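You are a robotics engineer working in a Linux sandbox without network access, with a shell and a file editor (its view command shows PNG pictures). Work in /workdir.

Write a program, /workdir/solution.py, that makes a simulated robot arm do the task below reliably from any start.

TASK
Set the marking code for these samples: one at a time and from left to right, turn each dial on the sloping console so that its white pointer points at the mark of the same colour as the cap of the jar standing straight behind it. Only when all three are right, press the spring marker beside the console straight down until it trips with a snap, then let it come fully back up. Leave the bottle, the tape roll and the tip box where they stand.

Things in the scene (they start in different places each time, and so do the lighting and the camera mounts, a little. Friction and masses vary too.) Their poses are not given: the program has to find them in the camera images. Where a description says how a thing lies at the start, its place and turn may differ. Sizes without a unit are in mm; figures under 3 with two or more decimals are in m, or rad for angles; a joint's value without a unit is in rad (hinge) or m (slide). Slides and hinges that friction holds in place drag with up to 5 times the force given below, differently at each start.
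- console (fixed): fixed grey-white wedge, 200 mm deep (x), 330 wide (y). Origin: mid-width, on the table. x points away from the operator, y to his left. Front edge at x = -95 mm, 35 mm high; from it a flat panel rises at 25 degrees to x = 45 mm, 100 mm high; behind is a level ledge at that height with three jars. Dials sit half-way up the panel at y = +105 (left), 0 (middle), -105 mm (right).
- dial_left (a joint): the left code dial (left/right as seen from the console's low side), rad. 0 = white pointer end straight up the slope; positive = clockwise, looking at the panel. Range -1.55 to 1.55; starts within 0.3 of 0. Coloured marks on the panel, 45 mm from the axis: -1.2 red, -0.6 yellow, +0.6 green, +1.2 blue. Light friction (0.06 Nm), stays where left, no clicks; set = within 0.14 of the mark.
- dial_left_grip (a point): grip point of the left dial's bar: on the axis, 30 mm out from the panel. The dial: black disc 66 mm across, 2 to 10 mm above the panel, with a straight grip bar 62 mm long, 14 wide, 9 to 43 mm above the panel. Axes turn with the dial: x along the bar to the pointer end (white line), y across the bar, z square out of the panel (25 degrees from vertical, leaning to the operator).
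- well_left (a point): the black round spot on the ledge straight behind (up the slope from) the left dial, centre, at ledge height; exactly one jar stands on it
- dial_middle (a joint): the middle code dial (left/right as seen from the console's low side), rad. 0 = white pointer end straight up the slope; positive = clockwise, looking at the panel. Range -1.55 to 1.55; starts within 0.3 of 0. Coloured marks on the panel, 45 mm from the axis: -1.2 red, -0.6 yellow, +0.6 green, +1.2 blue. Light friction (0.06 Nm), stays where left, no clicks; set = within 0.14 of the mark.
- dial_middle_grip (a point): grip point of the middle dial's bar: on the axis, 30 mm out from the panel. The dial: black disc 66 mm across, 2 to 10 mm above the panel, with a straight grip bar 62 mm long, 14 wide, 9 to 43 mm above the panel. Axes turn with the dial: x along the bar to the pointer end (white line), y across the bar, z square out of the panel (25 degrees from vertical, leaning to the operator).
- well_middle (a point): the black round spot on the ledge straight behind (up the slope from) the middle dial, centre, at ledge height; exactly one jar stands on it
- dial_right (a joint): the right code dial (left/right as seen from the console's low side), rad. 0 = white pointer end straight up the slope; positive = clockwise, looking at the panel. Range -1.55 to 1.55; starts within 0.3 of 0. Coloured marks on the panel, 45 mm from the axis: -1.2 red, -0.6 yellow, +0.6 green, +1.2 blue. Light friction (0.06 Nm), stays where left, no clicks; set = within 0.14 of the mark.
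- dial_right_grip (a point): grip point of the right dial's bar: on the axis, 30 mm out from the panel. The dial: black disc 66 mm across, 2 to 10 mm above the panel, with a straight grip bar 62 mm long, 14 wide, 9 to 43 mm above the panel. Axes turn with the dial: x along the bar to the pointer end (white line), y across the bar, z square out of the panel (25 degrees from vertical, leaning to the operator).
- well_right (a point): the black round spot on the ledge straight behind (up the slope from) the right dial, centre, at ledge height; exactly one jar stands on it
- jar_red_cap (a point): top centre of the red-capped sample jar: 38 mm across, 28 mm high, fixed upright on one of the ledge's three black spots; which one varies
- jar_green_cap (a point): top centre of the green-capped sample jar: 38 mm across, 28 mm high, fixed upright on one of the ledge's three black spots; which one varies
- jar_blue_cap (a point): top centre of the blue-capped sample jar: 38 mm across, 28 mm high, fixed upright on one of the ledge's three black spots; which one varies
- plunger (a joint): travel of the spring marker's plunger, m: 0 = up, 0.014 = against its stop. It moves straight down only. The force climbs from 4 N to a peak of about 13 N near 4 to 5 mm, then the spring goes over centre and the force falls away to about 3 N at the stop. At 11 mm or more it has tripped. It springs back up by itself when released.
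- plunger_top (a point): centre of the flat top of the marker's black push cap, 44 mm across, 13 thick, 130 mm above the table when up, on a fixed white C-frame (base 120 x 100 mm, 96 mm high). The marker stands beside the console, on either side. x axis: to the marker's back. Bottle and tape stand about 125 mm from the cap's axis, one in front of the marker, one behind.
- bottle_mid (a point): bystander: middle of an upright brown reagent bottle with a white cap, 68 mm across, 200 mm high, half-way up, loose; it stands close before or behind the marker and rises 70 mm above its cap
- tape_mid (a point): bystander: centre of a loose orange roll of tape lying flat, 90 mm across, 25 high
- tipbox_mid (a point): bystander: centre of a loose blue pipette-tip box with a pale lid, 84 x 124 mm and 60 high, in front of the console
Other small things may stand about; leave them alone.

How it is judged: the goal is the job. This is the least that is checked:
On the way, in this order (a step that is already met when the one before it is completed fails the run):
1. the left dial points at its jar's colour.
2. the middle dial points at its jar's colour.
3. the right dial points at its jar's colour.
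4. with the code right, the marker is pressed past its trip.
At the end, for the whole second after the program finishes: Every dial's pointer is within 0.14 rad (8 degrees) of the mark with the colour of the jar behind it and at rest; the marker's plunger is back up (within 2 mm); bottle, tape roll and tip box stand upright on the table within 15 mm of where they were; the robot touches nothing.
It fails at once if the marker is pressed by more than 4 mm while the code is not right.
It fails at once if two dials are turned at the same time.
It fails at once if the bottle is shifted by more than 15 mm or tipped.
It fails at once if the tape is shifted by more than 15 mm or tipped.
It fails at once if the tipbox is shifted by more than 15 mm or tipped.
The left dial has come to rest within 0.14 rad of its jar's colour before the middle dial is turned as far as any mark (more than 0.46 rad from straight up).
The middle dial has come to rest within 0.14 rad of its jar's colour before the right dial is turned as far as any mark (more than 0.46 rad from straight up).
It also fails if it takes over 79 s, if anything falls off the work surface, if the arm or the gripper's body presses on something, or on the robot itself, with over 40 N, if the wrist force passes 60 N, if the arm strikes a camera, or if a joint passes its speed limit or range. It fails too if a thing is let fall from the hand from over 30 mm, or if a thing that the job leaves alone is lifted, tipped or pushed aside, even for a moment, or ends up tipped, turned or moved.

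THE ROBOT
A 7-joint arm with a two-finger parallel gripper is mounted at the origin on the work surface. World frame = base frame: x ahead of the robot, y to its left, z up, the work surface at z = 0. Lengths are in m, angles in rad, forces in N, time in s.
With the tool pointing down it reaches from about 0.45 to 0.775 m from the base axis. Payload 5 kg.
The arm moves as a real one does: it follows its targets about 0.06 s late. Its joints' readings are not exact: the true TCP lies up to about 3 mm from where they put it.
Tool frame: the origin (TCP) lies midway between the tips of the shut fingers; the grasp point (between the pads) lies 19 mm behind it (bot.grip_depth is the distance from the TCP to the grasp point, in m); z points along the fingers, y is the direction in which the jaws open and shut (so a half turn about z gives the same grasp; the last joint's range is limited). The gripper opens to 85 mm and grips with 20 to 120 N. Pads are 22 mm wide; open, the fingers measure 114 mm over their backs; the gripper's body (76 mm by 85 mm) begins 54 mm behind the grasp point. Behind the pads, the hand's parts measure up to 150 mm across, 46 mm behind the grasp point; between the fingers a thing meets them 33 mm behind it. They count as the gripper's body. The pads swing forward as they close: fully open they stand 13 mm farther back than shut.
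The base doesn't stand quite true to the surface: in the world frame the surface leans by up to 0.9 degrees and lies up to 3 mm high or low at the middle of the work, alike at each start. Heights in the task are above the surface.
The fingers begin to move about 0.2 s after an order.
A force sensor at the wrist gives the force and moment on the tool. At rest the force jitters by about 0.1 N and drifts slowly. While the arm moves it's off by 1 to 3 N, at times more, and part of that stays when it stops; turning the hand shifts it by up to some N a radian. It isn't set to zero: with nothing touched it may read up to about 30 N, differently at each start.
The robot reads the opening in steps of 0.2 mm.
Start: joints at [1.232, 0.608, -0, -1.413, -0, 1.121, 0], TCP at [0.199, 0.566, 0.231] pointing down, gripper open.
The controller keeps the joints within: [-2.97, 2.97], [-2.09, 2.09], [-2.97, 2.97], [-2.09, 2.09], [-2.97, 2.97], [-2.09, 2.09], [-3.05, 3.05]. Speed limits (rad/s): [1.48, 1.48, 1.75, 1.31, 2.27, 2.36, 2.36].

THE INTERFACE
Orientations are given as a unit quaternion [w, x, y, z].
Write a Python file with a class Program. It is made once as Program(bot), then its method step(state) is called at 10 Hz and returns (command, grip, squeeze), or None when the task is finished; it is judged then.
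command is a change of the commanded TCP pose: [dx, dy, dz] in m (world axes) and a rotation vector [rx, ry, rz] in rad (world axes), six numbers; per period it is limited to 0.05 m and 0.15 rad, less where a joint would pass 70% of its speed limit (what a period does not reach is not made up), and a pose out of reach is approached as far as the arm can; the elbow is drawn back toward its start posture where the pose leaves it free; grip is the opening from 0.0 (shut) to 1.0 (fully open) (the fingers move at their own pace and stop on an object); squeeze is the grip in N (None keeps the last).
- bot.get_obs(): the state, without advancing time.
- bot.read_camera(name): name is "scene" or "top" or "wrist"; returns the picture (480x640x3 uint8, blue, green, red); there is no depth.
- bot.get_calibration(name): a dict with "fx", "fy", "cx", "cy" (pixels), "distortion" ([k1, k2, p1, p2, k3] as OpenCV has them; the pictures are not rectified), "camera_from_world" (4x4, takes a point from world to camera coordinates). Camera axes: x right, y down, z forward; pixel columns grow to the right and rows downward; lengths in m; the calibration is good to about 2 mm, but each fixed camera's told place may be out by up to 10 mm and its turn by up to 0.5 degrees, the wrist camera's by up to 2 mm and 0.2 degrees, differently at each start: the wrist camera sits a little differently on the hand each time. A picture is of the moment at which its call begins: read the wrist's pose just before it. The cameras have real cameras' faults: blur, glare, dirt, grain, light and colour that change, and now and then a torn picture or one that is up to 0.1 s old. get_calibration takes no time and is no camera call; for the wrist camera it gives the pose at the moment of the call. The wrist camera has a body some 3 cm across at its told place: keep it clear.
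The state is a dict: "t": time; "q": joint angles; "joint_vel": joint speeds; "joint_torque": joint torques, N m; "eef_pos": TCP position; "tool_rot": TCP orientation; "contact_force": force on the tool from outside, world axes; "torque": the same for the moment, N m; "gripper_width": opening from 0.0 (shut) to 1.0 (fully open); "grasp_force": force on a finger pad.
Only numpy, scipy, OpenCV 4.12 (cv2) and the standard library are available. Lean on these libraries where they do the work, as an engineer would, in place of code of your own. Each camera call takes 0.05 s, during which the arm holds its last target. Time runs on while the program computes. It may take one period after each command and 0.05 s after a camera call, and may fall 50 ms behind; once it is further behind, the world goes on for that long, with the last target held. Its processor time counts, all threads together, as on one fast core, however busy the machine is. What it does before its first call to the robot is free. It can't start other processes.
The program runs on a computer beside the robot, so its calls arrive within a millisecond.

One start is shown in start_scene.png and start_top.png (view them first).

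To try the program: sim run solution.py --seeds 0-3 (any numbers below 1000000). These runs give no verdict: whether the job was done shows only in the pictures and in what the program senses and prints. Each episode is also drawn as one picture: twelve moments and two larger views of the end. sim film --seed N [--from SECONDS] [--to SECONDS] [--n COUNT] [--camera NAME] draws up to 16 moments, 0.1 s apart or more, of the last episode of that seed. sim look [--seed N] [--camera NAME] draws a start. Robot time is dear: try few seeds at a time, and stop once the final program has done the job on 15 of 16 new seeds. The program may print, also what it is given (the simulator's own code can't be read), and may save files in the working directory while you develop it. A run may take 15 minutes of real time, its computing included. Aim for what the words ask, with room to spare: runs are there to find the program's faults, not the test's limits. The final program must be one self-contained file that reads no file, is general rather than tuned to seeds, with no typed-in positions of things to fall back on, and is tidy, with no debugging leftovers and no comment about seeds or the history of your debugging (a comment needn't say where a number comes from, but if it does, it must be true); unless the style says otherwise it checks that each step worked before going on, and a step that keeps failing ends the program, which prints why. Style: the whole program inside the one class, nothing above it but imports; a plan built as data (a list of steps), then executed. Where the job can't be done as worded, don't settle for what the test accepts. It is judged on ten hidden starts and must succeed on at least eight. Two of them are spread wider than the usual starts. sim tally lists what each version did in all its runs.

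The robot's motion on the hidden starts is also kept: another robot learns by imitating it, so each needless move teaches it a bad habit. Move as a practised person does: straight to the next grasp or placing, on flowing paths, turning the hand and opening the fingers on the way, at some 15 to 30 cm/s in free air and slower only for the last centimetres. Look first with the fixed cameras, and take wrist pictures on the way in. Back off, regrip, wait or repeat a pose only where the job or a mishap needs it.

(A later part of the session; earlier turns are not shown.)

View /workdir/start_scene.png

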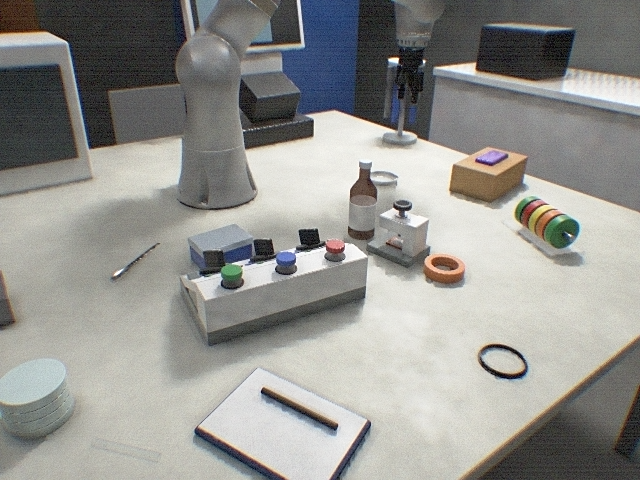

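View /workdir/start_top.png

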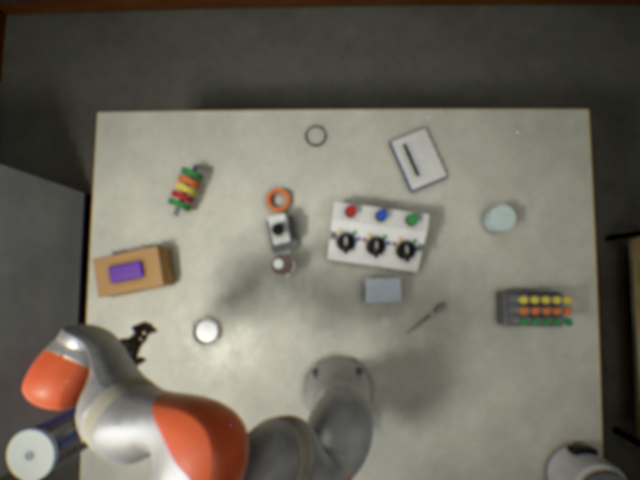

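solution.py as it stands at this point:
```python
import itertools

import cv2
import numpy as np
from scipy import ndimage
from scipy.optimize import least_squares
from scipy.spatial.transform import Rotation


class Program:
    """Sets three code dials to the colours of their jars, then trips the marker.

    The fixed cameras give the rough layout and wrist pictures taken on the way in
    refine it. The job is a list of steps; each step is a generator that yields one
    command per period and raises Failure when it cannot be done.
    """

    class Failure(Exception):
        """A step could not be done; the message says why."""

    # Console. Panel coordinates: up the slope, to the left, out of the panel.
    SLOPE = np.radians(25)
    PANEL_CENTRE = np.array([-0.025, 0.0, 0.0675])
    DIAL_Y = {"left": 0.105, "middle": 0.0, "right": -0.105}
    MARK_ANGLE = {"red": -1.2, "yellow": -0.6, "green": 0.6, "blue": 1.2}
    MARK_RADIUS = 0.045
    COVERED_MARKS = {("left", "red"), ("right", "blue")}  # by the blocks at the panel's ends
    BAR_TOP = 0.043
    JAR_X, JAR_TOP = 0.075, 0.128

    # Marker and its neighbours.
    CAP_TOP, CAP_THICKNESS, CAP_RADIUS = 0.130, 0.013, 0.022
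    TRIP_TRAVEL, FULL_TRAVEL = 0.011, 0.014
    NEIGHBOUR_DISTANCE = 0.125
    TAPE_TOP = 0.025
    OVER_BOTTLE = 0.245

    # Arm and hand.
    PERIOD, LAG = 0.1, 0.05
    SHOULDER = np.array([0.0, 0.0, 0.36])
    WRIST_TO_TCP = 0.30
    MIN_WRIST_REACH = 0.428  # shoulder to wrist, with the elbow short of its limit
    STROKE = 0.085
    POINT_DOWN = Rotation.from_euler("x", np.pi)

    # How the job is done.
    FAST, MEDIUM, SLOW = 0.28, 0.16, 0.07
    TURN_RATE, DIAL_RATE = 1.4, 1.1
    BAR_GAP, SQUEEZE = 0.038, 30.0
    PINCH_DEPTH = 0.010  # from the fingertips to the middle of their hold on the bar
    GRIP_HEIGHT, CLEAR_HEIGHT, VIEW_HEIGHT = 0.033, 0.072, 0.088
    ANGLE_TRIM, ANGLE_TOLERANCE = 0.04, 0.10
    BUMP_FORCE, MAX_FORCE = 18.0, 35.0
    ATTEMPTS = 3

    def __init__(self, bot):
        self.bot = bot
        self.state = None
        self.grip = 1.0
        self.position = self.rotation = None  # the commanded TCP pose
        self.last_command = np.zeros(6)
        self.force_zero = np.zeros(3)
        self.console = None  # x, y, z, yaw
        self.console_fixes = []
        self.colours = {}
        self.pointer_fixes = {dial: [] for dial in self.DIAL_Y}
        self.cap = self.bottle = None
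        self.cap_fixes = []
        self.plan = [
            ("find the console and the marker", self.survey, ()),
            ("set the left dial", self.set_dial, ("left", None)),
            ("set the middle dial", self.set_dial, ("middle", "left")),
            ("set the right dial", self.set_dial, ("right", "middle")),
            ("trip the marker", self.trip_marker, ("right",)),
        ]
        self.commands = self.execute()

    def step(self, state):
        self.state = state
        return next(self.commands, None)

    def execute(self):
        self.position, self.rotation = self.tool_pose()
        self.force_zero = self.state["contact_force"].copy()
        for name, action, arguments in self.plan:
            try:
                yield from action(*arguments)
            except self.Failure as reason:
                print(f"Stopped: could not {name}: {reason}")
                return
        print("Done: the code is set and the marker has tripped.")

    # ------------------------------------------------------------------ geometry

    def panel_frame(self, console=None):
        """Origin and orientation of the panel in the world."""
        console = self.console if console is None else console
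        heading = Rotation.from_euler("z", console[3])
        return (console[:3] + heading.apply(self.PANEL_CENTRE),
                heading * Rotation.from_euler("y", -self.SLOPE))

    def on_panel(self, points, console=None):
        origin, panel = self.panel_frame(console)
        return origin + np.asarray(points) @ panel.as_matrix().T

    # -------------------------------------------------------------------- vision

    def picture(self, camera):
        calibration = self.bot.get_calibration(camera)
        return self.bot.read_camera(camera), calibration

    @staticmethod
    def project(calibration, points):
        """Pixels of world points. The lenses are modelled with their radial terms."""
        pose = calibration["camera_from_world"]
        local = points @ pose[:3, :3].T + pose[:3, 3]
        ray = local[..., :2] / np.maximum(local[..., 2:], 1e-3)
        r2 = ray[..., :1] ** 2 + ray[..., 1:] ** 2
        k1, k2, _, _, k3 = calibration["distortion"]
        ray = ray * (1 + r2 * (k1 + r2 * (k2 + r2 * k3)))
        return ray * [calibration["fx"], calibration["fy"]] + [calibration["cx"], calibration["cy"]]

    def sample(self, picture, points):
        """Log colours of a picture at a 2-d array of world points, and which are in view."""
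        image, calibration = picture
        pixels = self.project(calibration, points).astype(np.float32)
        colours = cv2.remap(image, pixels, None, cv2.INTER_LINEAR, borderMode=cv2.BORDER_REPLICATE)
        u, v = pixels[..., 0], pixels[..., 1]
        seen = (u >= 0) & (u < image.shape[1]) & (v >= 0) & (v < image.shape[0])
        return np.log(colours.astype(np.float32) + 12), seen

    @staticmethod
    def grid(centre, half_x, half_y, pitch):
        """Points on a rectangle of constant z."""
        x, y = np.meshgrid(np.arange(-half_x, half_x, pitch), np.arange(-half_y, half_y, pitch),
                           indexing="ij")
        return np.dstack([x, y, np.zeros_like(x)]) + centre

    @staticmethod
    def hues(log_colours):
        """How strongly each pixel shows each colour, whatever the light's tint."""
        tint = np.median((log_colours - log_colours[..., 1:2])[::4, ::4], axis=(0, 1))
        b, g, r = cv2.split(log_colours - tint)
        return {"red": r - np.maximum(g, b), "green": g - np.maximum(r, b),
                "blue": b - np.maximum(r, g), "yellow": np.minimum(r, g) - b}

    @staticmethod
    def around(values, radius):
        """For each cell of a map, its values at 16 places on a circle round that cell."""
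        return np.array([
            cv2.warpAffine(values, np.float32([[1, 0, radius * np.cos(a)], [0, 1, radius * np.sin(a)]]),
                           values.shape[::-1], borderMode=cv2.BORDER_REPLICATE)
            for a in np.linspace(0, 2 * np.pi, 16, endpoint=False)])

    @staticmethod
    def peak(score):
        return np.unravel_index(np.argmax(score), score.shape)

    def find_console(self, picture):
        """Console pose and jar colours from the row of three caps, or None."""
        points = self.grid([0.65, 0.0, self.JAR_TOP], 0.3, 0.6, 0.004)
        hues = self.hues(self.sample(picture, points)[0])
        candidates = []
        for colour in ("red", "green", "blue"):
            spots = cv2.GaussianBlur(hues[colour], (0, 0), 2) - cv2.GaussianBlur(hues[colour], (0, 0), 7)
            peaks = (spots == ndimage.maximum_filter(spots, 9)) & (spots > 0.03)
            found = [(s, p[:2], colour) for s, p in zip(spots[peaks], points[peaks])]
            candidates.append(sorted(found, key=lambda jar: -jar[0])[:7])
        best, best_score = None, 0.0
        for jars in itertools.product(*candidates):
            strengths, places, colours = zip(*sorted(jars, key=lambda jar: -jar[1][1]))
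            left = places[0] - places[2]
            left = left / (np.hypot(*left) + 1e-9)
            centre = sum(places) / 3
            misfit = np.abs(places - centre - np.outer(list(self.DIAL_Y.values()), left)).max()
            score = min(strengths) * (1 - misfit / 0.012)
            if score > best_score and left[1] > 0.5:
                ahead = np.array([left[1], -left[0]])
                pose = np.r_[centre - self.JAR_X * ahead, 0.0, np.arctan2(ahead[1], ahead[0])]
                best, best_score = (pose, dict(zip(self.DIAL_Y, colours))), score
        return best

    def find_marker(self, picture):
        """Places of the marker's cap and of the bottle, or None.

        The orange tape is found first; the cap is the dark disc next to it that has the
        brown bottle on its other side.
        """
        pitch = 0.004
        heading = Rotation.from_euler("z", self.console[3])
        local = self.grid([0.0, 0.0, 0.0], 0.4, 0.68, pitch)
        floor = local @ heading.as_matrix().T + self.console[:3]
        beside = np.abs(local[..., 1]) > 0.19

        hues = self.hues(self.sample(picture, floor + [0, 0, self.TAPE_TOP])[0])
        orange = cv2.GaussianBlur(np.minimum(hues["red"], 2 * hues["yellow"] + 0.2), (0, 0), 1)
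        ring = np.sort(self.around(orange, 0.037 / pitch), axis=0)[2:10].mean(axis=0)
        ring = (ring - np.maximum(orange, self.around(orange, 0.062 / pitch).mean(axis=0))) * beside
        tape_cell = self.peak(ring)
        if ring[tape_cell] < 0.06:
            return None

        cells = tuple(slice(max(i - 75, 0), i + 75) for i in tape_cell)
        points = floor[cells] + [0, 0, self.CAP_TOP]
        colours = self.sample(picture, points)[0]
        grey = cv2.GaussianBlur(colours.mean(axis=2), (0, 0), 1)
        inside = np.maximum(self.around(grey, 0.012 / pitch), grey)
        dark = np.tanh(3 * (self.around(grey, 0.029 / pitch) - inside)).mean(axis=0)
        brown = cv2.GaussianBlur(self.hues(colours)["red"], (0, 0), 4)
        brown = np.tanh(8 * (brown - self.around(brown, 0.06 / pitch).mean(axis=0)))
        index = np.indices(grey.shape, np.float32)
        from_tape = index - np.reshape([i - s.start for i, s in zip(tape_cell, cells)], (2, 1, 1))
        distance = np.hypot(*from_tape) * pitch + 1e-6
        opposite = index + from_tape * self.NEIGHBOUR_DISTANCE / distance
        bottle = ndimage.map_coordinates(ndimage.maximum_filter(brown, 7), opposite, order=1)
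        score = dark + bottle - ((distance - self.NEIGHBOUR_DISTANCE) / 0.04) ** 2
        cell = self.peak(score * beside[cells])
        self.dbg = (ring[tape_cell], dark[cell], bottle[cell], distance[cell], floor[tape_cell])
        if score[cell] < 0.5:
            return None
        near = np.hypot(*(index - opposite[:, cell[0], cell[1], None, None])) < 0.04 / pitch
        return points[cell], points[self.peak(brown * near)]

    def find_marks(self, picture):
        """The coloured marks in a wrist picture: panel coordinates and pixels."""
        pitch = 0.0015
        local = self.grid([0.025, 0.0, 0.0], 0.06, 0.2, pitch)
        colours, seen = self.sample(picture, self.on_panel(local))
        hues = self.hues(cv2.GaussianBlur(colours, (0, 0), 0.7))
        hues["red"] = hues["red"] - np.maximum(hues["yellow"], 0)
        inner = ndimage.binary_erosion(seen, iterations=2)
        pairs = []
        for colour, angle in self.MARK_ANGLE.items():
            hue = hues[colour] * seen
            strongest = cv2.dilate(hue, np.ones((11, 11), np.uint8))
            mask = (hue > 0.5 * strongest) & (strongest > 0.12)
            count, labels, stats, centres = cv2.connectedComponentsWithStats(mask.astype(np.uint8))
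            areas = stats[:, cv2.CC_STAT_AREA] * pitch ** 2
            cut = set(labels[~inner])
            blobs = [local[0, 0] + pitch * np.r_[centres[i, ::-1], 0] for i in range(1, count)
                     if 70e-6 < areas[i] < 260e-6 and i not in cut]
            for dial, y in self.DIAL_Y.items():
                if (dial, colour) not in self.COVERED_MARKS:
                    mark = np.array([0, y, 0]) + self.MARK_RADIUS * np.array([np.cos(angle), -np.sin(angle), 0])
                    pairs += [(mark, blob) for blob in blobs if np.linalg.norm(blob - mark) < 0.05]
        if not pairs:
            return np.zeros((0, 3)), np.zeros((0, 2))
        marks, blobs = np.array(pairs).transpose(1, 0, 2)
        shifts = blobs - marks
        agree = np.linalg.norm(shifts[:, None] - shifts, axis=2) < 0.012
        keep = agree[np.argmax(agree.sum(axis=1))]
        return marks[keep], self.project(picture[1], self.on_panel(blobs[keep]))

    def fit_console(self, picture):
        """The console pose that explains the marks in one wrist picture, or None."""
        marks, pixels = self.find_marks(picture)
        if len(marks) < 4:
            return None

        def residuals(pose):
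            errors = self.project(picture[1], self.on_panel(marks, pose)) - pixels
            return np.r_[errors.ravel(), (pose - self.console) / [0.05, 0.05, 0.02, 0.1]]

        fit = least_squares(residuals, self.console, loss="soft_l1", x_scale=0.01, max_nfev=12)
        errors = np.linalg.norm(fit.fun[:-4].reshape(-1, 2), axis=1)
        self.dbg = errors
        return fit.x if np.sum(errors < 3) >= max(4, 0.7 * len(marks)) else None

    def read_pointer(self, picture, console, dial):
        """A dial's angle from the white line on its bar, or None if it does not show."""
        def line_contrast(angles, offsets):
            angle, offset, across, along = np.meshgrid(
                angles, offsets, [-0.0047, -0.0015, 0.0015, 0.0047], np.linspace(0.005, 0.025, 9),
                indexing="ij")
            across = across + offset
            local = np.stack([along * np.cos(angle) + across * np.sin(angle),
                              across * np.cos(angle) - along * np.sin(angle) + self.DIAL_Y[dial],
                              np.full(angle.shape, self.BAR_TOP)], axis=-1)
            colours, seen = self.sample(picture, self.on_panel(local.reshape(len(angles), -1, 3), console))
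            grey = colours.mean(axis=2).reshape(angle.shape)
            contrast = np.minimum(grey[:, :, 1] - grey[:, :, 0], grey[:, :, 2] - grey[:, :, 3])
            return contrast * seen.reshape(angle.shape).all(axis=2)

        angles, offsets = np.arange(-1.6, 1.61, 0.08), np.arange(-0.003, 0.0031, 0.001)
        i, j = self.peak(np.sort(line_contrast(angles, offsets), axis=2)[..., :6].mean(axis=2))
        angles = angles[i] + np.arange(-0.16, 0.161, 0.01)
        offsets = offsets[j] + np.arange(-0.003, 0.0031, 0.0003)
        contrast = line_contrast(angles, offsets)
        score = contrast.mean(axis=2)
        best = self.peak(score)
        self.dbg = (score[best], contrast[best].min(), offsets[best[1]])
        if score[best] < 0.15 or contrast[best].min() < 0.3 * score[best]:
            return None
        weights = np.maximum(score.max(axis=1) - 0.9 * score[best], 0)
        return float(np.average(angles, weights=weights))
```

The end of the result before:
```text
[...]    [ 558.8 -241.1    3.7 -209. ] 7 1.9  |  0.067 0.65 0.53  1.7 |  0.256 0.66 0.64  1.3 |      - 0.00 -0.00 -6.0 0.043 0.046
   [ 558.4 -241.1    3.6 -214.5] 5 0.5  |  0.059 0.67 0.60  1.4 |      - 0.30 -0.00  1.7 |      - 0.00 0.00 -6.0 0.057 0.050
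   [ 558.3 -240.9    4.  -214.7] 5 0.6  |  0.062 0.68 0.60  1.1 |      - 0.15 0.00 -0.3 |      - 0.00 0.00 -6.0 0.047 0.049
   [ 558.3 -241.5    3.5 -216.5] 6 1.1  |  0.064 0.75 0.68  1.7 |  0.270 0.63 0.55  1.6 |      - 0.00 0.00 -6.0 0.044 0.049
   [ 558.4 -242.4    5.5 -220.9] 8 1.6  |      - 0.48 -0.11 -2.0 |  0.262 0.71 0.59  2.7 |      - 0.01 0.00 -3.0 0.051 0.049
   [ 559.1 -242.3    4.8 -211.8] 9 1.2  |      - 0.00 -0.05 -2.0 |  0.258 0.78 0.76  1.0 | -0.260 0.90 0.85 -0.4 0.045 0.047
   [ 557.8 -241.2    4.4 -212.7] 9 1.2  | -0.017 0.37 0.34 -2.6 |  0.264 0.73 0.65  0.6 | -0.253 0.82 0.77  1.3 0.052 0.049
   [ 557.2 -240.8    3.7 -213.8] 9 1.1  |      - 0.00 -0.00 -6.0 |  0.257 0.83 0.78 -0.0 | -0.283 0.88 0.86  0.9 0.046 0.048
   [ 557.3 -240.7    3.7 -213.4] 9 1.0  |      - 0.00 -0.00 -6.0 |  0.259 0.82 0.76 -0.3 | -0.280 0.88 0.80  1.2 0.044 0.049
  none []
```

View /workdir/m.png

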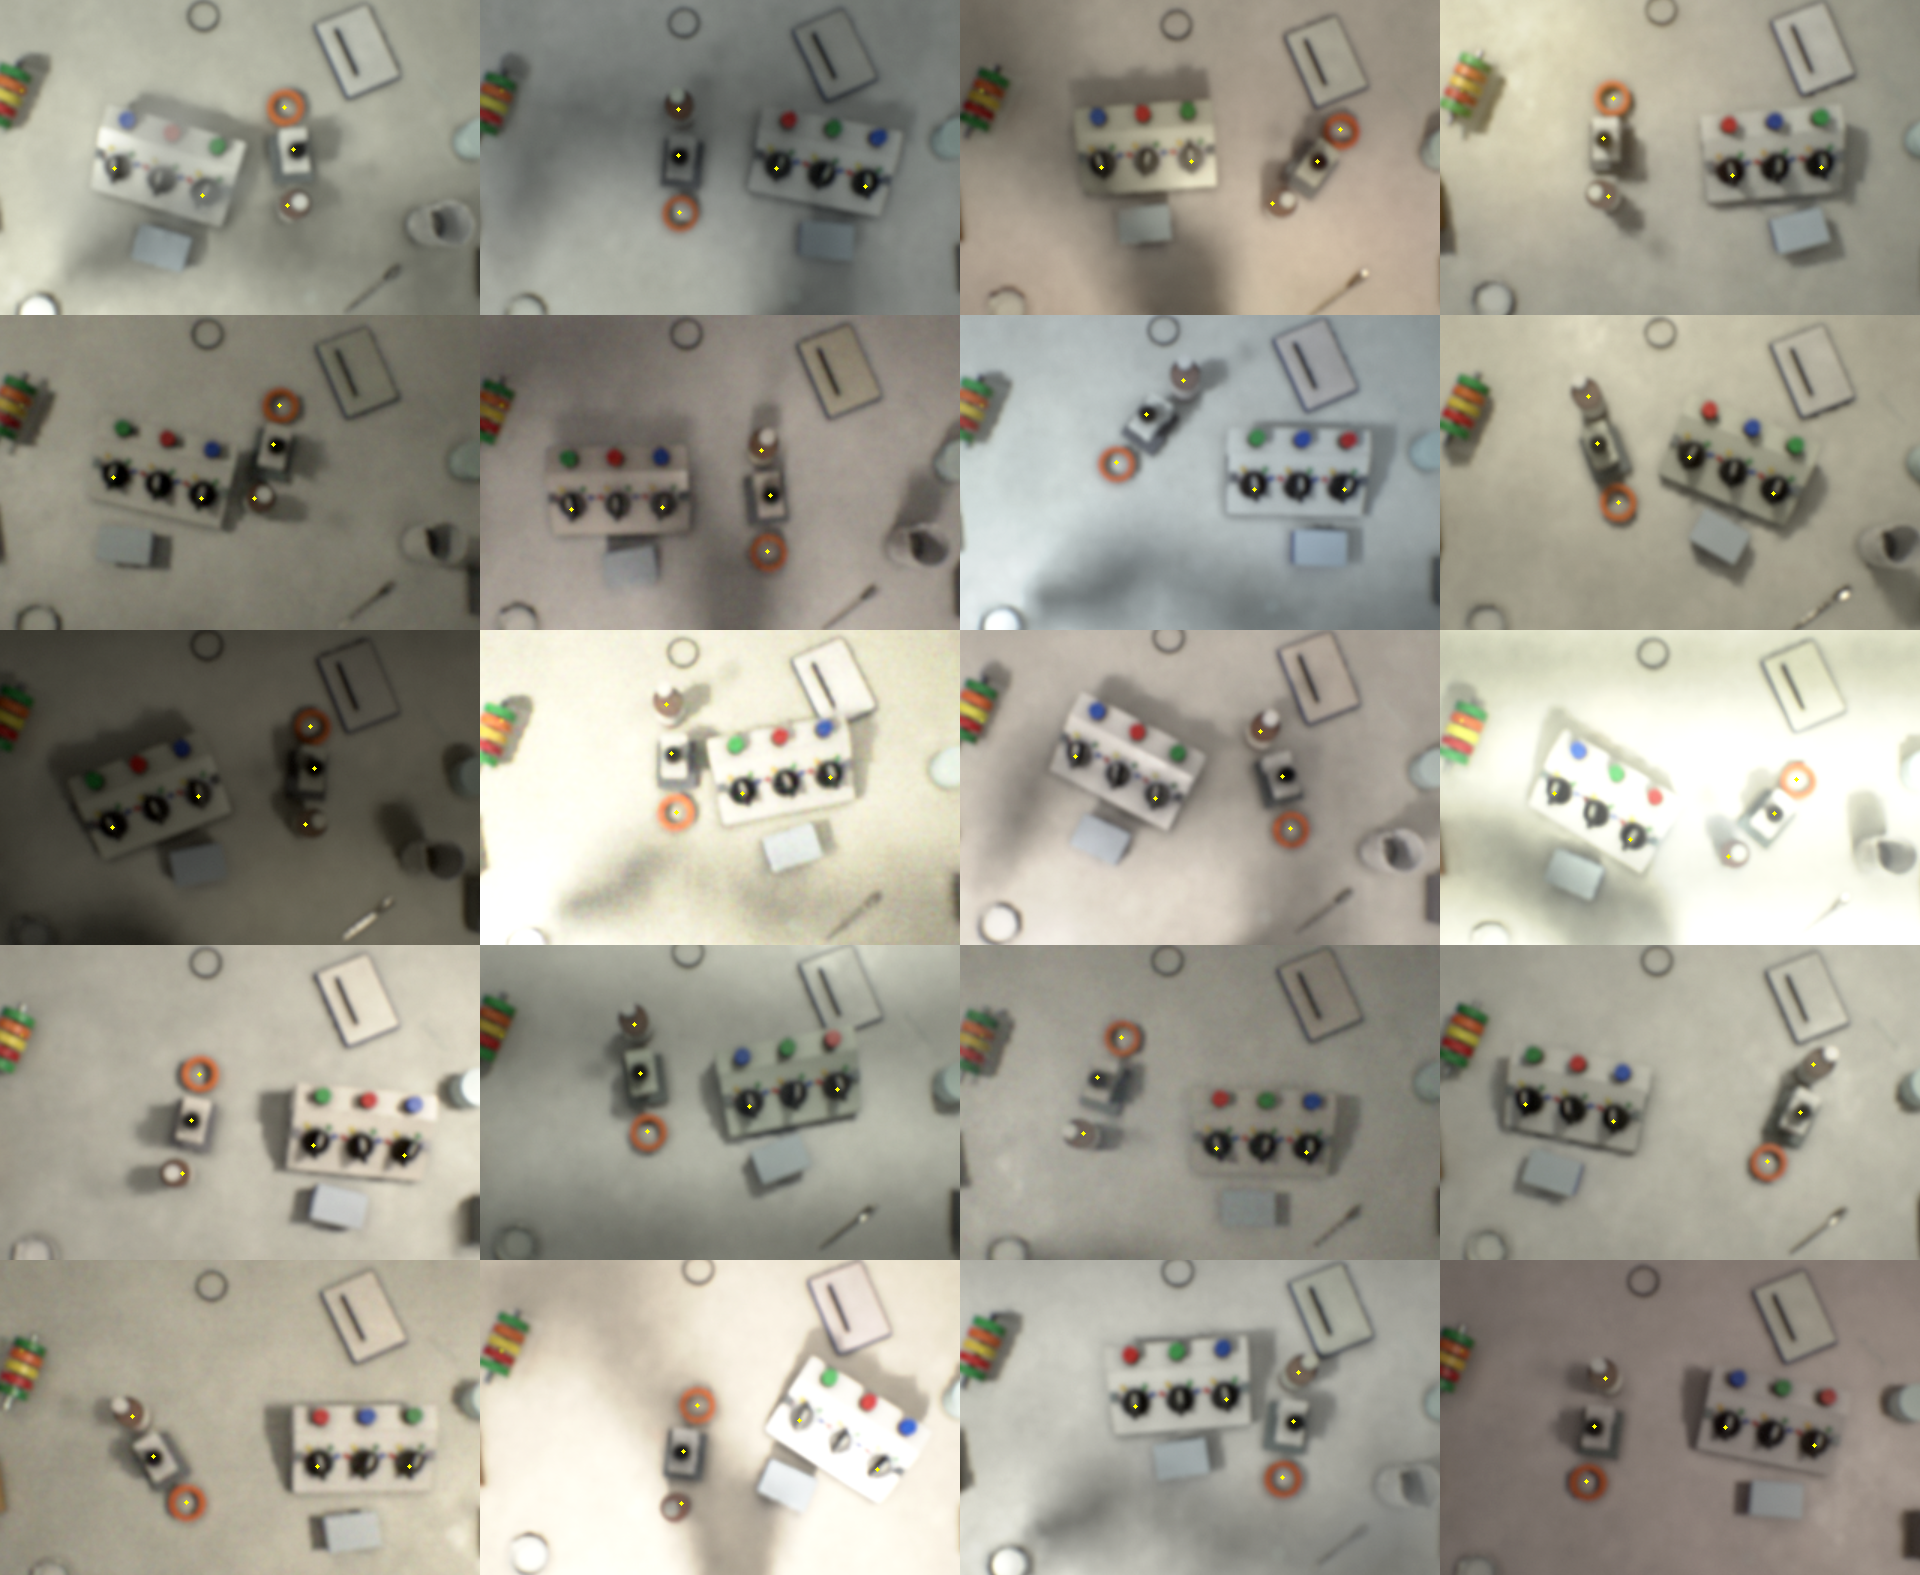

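```bash
cd /workdir; python3 - <<'E'
s=open('solution.py').read()
import re
s=re.sub(r' *self\.dbg = .*\n','',s)
a=s.index('    # How the job is done.'); b=s.index('    # -------------------------------------------------------------------- vision')
s=s[:a]+'''    # How the job is done.
    FAST, MEDIUM, SLOW = 0.28, 0.17, 0.10
    TURN_RATE = 1.2
    BLEND_PERIODS = 4
    BAR_GAP, SQUEEZE = 0.038, 30.0
    PINCH_DEPTH = 0.010  # from the fingertips to the middle of their hold on the bar
    GRIP_HEIGHT, CLEAR_HEIGHT = 0.033, 0.078  # of that point over the panel
    ANGLE_TRIM, ANGLE_TOLERANCE = 0.05, 0.10
    BUMP_FORCE, MAX_FORCE = 18.0, 40.0
    ATTEMPTS = 3

    def __init__(self, bot):
        self.bot = bot
        self.state = None
        self.grip = 1.0
        self.trail = deque(maxlen=self.BLEND_PERIODS)  # latest poses along the unrounded path
        self.commanded = None
        self.last_command = np.zeros(6)
        self.holding = False
        self.give = np.zeros(3)  # how far the hand has yielded to the dial it holds
        self.force_zero = np.zeros(3)
        self.console = None  # x, y, z, yaw
        self.rough_console = None
        self.console_fixes = []
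        self.colours = {}
        self.pointer_fixes = {dial: [] for dial in self.DIAL_Y}
        self.cap = self.bottle = None
        self.cap_fixes = []
        self.plan = [
            ("find the console and the marker", self.survey, ()),
            ("reach the console", self.reach_console, ("left",)),
            ("set the left dial", self.set_dial, ("left",)),
            ("set the middle dial", self.set_dial, ("middle",)),
            ("set the right dial", self.set_dial, ("right",)),
            ("reach the marker", self.reach_marker, ()),
            ("trip the marker", self.trip_marker, ()),
        ]
        self.commands = self.execute()

    def step(self, state):
        self.state = state
        return next(self.commands, None)

    def execute(self):
        self.commanded = self.tool_pose()
        self.halt()
        self.zero_force()
        for name, action, arguments in self.plan:
            try:
                yield from action(*arguments)
            except self.Failure as reason:
                print(f"Stopped: could not {name}: {reason}.")
                return
        print("Done: the code is set and the marker has tripped.")

    # --------------------------------------------------------------------- steps

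    def survey(self):
        """Rough layout from the fixed cameras; the scene camera stands in if glare hides a jar."""
        for _ in range(2 * self.ATTEMPTS):
            top = self.picture("top")
            console = self.find_console(top) or self.find_console(self.picture("scene"))
            if console:
                self.console, self.colours = console
                self.rough_console = self.console
                marker = self.find_marker(top)
                if marker:
                    self.cap, self.bottle = marker
                    return
            yield from self.hold()
        raise self.Failure("the fixed cameras do not show them")

    def reach_console(self, dial):
        """Cross over the bottle's height and come down to the dial, looking on the way."""
        def entry():
            position, rotation = self.dial_pose(dial, self.CLEAR_HEIGHT)
            back = -rotation.as_matrix()[:, 2]
            return position + back * (self.OVER_BOTTLE - position[2]) / back[2], rotation

        self.grip = self.BAR_GAP / self.STROKE
        yield from self.go(entry, self.FAST)
        yield from self.go(lambda: self.dial_pose(dial, self.CLEAR_HEIGHT), self.MEDIUM,
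                           look=lambda: self.look_at_console(dial))
        yield from self.look_until(lambda: self.agreed(self.console_fixes, 0.003),
                                   lambda: self.look_at_console(dial), "the dials' marks")

    def set_dial(self, dial):
        goal = self.MARK_ANGLE[self.colours[dial]]
        for _ in range(self.ATTEMPTS):
            trouble = yield from self.take_bar(dial)
            hand_angle = self.dial_angle(dial)
            if not trouble:
                hand_angle, trouble = yield from self.turn_bar(dial, goal)
            yield from self.release_bar(dial, hand_angle)
            seen = self.look_at_console(dial)
            if not trouble and seen is not None and abs(seen - goal) > self.ANGLE_TOLERANCE:
                yield from self.settle()
                self.look_at_console(dial)
                self.look_at_console(dial)
                if abs(self.dial_angle(dial) - goal) > self.ANGLE_TOLERANCE:
                    trouble = f"its pointer stays {self.dial_angle(dial) - goal:+.2f} rad off the mark"
            if not trouble:
                return
            print(f"The {dial} dial is not set: {trouble}.")
        raise self.Failure(trouble)

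    def take_bar(self, dial):
        """Straddle the bar and close on it. Returns what went wrong, if anything."""
        if np.linalg.norm(self.dial_pose(dial, self.CLEAR_HEIGHT)[0] - self.trail[-1][0]) > 0.02:
            yield from self.go(lambda: self.dial_pose(dial, self.CLEAR_HEIGHT), self.MEDIUM)
            self.look_at_console(dial)
        else:
            yield from self.go(lambda: self.dial_pose(dial, self.CLEAR_HEIGHT), self.MEDIUM)
        self.zero_force()
        for command in itertools.chain(self.go(lambda: self.dial_pose(dial, self.GRIP_HEIGHT), self.SLOW),
                                       self.hold(2)):
            yield command
            if np.linalg.norm(self.force()) > self.BUMP_FORCE:
                self.halt()
                return "the fingers met something on the way in"
        self.grip = 0.0
        yield from self.hold(2)
        self.zero_force()
        self.holding = True
        for _ in range(15):
            gap = self.gap()
            yield from self.hold()
            if self.state["grasp_force"] > 5 and abs(gap - self.gap()) < 0.002:
                break
        return None if 0.010 < self.gap() < 0.026 else "the bar is not between the fingers"

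    def turn_bar(self, dial, goal):
        """Turn the held bar to the goal. Returns the hand's angle and what went wrong."""
        hand_angle = goal
        for _ in range(self.ATTEMPTS):
            pose = self.trail[-1][0], self.dial_pose(dial, self.GRIP_HEIGHT, hand_angle)[1]
            yield from self.go(lambda: pose, self.SLOW)
            yield from self.settle()
            if not 0.010 < self.gap() < 0.028:
                return hand_angle, "the bar slipped from the fingers"
            self.pointer_fixes[dial] = [goal]
            seen = self.look_at_console(dial)
            if seen is None or abs(seen - goal) < self.ANGLE_TRIM:
                break
            hand_angle = np.clip(hand_angle + goal - seen, goal - 0.25, goal + 0.25)
        return hand_angle, None

    def release_bar(self, dial, hand_angle):
        held = self.gap()
        self.grip = self.BAR_GAP / self.STROKE
        for _ in range(15):
            if self.gap() > min(held + 0.004, self.BAR_GAP - 0.003):
                break
            yield from self.hold()
        else:
            raise self.Failure("the fingers do not open")
        self.holding = False
        yield from self.go(lambda: self.dial_pose(dial, self.CLEAR_HEIGHT, hand_angle), self.MEDIUM)

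    def reach_marker(self):
        """Arc over to the cap, shutting the fingers and turning the hand's narrow side to the bottle."""
        shift = np.r_[self.console[:2] - self.rough_console[:2], self.console[2]]
        self.cap, self.bottle = self.cap + shift, self.bottle + shift
        start, start_rotation = self.trail[-1]
        line = (self.bottle - self.cap)[:2]
        line = line * np.sign(line @ self.cap[:2])
        square = np.arctan2(line[1], line[0])
        ahead = start_rotation.as_matrix()[:, 0]
        yaw = np.clip(np.arctan2(ahead[1], ahead[0]), square - 0.5, square + 0.5)
        rotation = Rotation.from_euler("z", yaw) * self.POINT_DOWN

        way = (self.cap - start)[:2]
        room = np.linalg.norm((self.bottle - start)[:2]) - 0.12
        share = np.clip(room / np.linalg.norm(way), 0.0, 0.4)
        crest = (np.r_[start[:2] + share * way, self.OVER_BOTTLE],
                 Rotation.from_rotvec(0.4 * (rotation * start_rotation.inv()).as_rotvec()) * start_rotation)
        yield from self.go(lambda: crest, self.FAST)
        self.grip = 0.0
        yield from self.go(lambda: (np.r_[self.cap[:2], self.OVER_BOTTLE], rotation), self.FAST)
        self.zero_force()
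        yield from self.go(lambda: (self.cap + [0, 0, 0.06], rotation), self.MEDIUM,
                           look=self.look_at_cap, look_every=1)
        yield from self.look_until(lambda: self.agreed(self.cap_fixes, 0.006), self.look_at_cap,
                                   "the marker's cap")

    def trip_marker(self):
        rotation = self.trail[-1][1]
        for _ in range(self.ATTEMPTS):
            yield from self.go(lambda: (self.cap + [0, 0, 0.014], rotation), self.MEDIUM)
            trouble = yield from self.press()
            self.halt()
            yield from self.go(lambda: (self.cap + [0, 0, 0.008], rotation), self.SLOW)
            yield from self.go(lambda: (self.cap + [0, 0, 0.05], rotation), self.MEDIUM)
            yield from self.settle()
            if not trouble:
                return
            print(f"The marker has not tripped: {trouble}.")
        raise self.Failure(trouble)

    def press(self):
        """Push down through the spring's peak to the stop. Returns what went wrong, if anything."""
        position, rotation = self.trail[-1]
        peak, z0 = 0, None
        self.zero_force()
        while True:
            position = position - [0, 0, 0.001]
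            yield self.advance(position, rotation)
            push = self.force()[2]
            if push > 18 or position[2] < self.cap[2] - 0.03:
                return None

    # -------------------------------------------------------------------- motion

    def tool_pose(self):
        return self.state["eef_pos"].copy(), Rotation.from_quat(np.roll(self.state["tool_rot"], -1))

    def gap(self):
        return self.state["gripper_width"] * self.STROKE

    def force(self):
        return self.state["contact_force"] - self.force_zero

    def zero_force(self):
        self.force_zero = self.state["contact_force"].copy()

    def halt(self):
        """Drop what is left of the path."""
        self.trail.extend([(self.commanded[0] - self.give, self.commanded[1])] * self.BLEND_PERIODS)

    def go(self, goal, speed, look=None, look_every=3):
        """Lead the path in a straight line to goal(), which may shift as pictures come in.

        The hand follows a little behind, so that consecutive moves flow into each other.
        """
        position, rotation = self.trail[-1]
        for count in itertools.count():
            if look and count % look_every == 0:
                look()
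            goal_position, goal_rotation = goal()
            move, turn = goal_position - position, (goal_rotation * rotation.inv()).as_rotvec()
            duration = max(np.linalg.norm(move) / speed, np.linalg.norm(turn) / self.TURN_RATE)
            periods = np.ceil(duration / self.PERIOD - 0.05)
            if periods < 1:
                return
            position = position + move / periods
            rotation = Rotation.from_rotvec(turn / periods) * rotation
            yield self.advance(position + self.reach_shortfall(position, rotation), rotation)
            if periods == 1:
                return

    def hold(self, periods=1):
        for _ in range(periods):
            yield self.advance(*self.trail[-1])

    def settle(self):
        yield from self.hold(self.BLEND_PERIODS)

    def advance(self, position, rotation):
        """Add a pose to the path; returns the command to the mean of the latest poses."""
        force = self.force()
        load = np.linalg.norm(force)
        if load > self.MAX_FORCE:
            raise self.Failure(f"the hand is loaded with {load:.0f} N")
        if self.holding:
            self.give = self.give + 1e-4 * force * max(1 - 3.0 / (load + 1e-9), 0)
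        else:
            self.give = 0.7 * self.give
            self.note_lost_motion()
        self.trail.append((position, rotation))
        positions, rotations = zip(*self.trail)
        target = np.mean(positions, axis=0) + self.give, Rotation.concatenate(rotations).mean()
        self.last_command = np.r_[target[0] - self.commanded[0],
                                  (target[1] * self.commanded[1].inv()).as_rotvec()]
        self.commanded = target
        return self.last_command, self.grip, self.SQUEEZE

    def note_lost_motion(self):
        """The controller drops what it cannot reach in a period; count that as not commanded."""
        position, rotation = self.tool_pose()
        lag = self.last_command * self.LAG / self.PERIOD
        lost = np.r_[self.commanded[0] - position, (self.commanded[1] * rotation.inv()).as_rotvec()] - lag
        slack = np.abs(lag) + np.repeat([0.001, 0.005], 3)
        lost = 0.5 * (lost - np.clip(lost, -slack, slack))
        if np.linalg.norm(self.force()) < 6:
            self.commanded = (self.commanded[0] - lost[:3],
                              Rotation.from_rotvec(-lost[3:]) * self.commanded[1])

    # ------------------------------------------------------------------ geometry

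    def panel_frame(self, console=None):
        """Origin and axes of the panel in the world."""
        console = self.console if console is None else console
        heading = cv2.Rodrigues(np.array([0.0, 0.0, console[3]]))[0]
        slope = cv2.Rodrigues(np.array([0.0, -self.SLOPE, 0.0]))[0]
        return console[:3] + heading @ self.PANEL_CENTRE, heading @ slope

    def on_panel(self, points, console=None):
        origin, axes = self.panel_frame(console)
        return origin + np.asarray(points) @ axes.T

    def wrist_shortfall(self, wrist):
        """The outward shift that would keep a wrist position from folding the elbow too far."""
        x, y, z = wrist - self.SHOULDER
        needed = np.sqrt(max(self.MIN_WRIST_REACH ** 2 - z ** 2, 0))
        return np.array([x, y, 0]) * max(needed / np.hypot(x, y) - 1, 0)

    def reach_shortfall(self, position, rotation):
        return self.wrist_shortfall(position - rotation.apply([0, 0, self.WRIST_TO_TCP]))

    def dial_angle(self, dial):
        """The latest estimate of a dial's angle; unseen, it is taken as straight up."""
        fixes = self.pointer_fixes[dial]
        return float(np.median(fixes[-3:])) if fixes else 0.0

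    def dial_pose(self, dial, height, angle=None):
        """TCP pose on a dial's axis with the jaws across the bar.

        The hand is square to the panel, or as nearly so as the elbow allows.
        """
        angle = self.dial_angle(dial) if angle is None else angle
        axes = self.panel_frame()[1]
        pinch, *ends = self.on_panel([[0, self.DIAL_Y[dial], h]
                                      for h in (height, self.GRIP_HEIGHT, self.CLEAR_HEIGHT)])
        back, length = axes[:, 2], self.WRIST_TO_TCP - self.PINCH_DEPTH
        for end in ends * 4:
            back = back + self.wrist_shortfall(end + length * back) / length
            back = back / np.linalg.norm(back)
        jaws = np.cross(axes @ [np.cos(angle), -np.sin(angle), 0], back)
        jaws = jaws / np.linalg.norm(jaws)
        rotation = Rotation.from_matrix(np.column_stack([np.cross(back, jaws), jaws, -back]))
        return pinch - self.PINCH_DEPTH * back, rotation

    # ----------------------------------------------------------------- estimates

    def look_at_console(self, dial):
        """Update the console's pose from a wrist picture; returns the dial's angle in it, or None."""
        picture = self.picture("wrist")
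        fix = self.fit_console(picture)
        if fix is not None:
            self.console_fixes.append(fix)
            self.console = np.median(self.console_fixes[-5:], axis=0)
        elif not self.holding:
            return None
        angle = self.read_pointer(picture, self.console if fix is None else fix, dial)
        if angle is not None:
            self.pointer_fixes[dial].append(angle)
        return angle

    def look_at_cap(self):
        fix = self.find_cap(self.picture("wrist"))
        if fix is not None:
            self.cap_fixes.append(fix)
            self.cap = np.median(self.cap_fixes, axis=0)

    @staticmethod
    def agreed(fixes, tolerance):
        """Whether at least two fixes lie close to the median of all."""
        if len(fixes) < 2:
            return False
        places = np.array(fixes)[:, :3]
        return np.sum(np.linalg.norm(places - np.median(places, axis=0), axis=1) < tolerance) >= 2

    def look_until(self, known, look, what):
        """Wait for more pictures only if those taken on the way were not enough."""
        for _ in range(8):
            if known():
                return
            yield from self.hold()
            look()
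        raise self.Failure(f"the wrist camera does not show {what}")

'''+s[b:]+'''
    def find_cap(self, picture):
        """Top centre of the marker's cap in a wrist picture, or None."""
        pitch = 0.0015
        half_down = np.array([0, 0, self.CAP_THICKNESS / 2])
        points = self.grid(self.cap - half_down, 0.07, 0.07, pitch)
        colours, seen = self.sample(picture, points)
        grey = cv2.GaussianBlur(colours.mean(axis=2), (0, 0), 1)
        step = (self.around(grey, (self.CAP_RADIUS + 0.004) / pitch)
                - self.around(grey, (self.CAP_RADIUS - 0.004) / pitch))
        near = np.linalg.norm(points[..., :2] - self.cap[:2], axis=2) < 0.045
        score = np.tanh(4 * step).mean(axis=0) * (near & seen)
        if score.max() < 0.5:
            return None
        labels = ndimage.label(score > 0.9 * score.max())[0]
        return points[labels == labels[self.peak(score)]].mean(axis=0) + half_down
'''
s=s.replace('import itertools\n','import itertools\nfrom collections import deque\n').replace('OVER_BOTTLE = 0.245','OVER_BOTTLE = 0.24')
open('solution.py','w').write(s)
E
cat > hooks.txt <<'E'

_P = Program
import pickle, time, os
class Program(_P):
    def __init__(s, bot):
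        super().__init__(bot); s.L=[]; s.PICS=[]; s.tag=''
    def picture(s, c):
        p=super().picture(c); s.PICS.append((c,p,s.state['t'],None if s.console is None else s.console.copy(),s.cap)); return p
    def look_at_console(s, d):
        n=len(s.console_fixes); a=super().look_at_console(d)
        s.ev.append('%.2f look %s hold=%d ang=%s fix=%s'%(s.state['t'],d,s.holding,None if a is None else round(a,3),(s.console_fixes[-1]*1e3).round(1) if len(s.console_fixes)>n else None)); return a
    def find_cap(s,p):
        r=super().find_cap(p); s.ev.append('%.2f cap %s prior %s'%(s.state['t'],None if r is None else (r*1e3).round(1),(s.cap*1e3).round(1))); return r
    ev=[]
    def step(s, st):
        t=time.process_time(); r=super().step(st)
        s.L.append(dict(st=st,F=s.force(),give=s.give.copy(),cmd=s.commanded[0].copy(),hold=s.holding,grip=s.grip,cpu=time.process_time()-t,c=s.last_command))
        if r is None:
            n='data/run_%d.pkl'%(time.time()*1000)
            pickle.dump(dict(L=s.L,PICS=s.PICS,ev=s.ev,colours=s.colours,console=s.console,cap=s.cap),open(n,'wb'))
            print(n,s.colours,s.console.round(3))
            print('final angles',[round(s.pointer_fixes[d][-1]-s.MARK_ANGLE[s.colours[d]],3) for d in s.DIAL_Y if s.pointer_fixes[d]], 'minq4 %.3f'%min(l['st']['q'][3] for l in s.L))
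        return r
E
cat > show.py <<'E'
import pickle,sys,numpy as np
np.set_printoptions(precision=1,suppress=True,linewidth=170)
d=pickle.load(open(sys.argv[1],'rb'));print('\n'.join(d['ev']))
a,b=map(float,sys.argv[2:4])
for l in d['L']:
    st=l['st']
    if a<=st['t']<=b: print('%.2f'%st['t'],st['eef_pos']*1e3,'d',l['c'][:3]*1e3,'%.2f'%np.linalg.norm(l['c'][3:]),'F',l['F'],'give',l['give']*1e3,'w %.1f gf %.0f'%(st['gripper_width']*85,st['grasp_force']),int(l['hold']),'q4 %.2f'%st['q'][3],'%.3f'%l['cpu'])
E
cat solution.py hooks.txt > dev.py; sim run dev.py --seeds 0
```

```text
seed 0: ran (3.59 s)
  peaks (forces smoothed over 0.04 s; joint_speed as a share of its limit): {'wrist_N': 60.74, 'joint_speed': 0.4}
  printed:
    Stopped: could not set the left dial: the hand is loaded with 49 N.
    data/run_1799215780795.pkl {'left': 'blue', 'middle': 'red', 'right': 'green'} [ 0.546  0.173 -0.    -0.282]
    final angles [-1.319] minq4 -1.779
seed 0 drawn, picture: /workdir/pics/film_25_0.png
1 run
```

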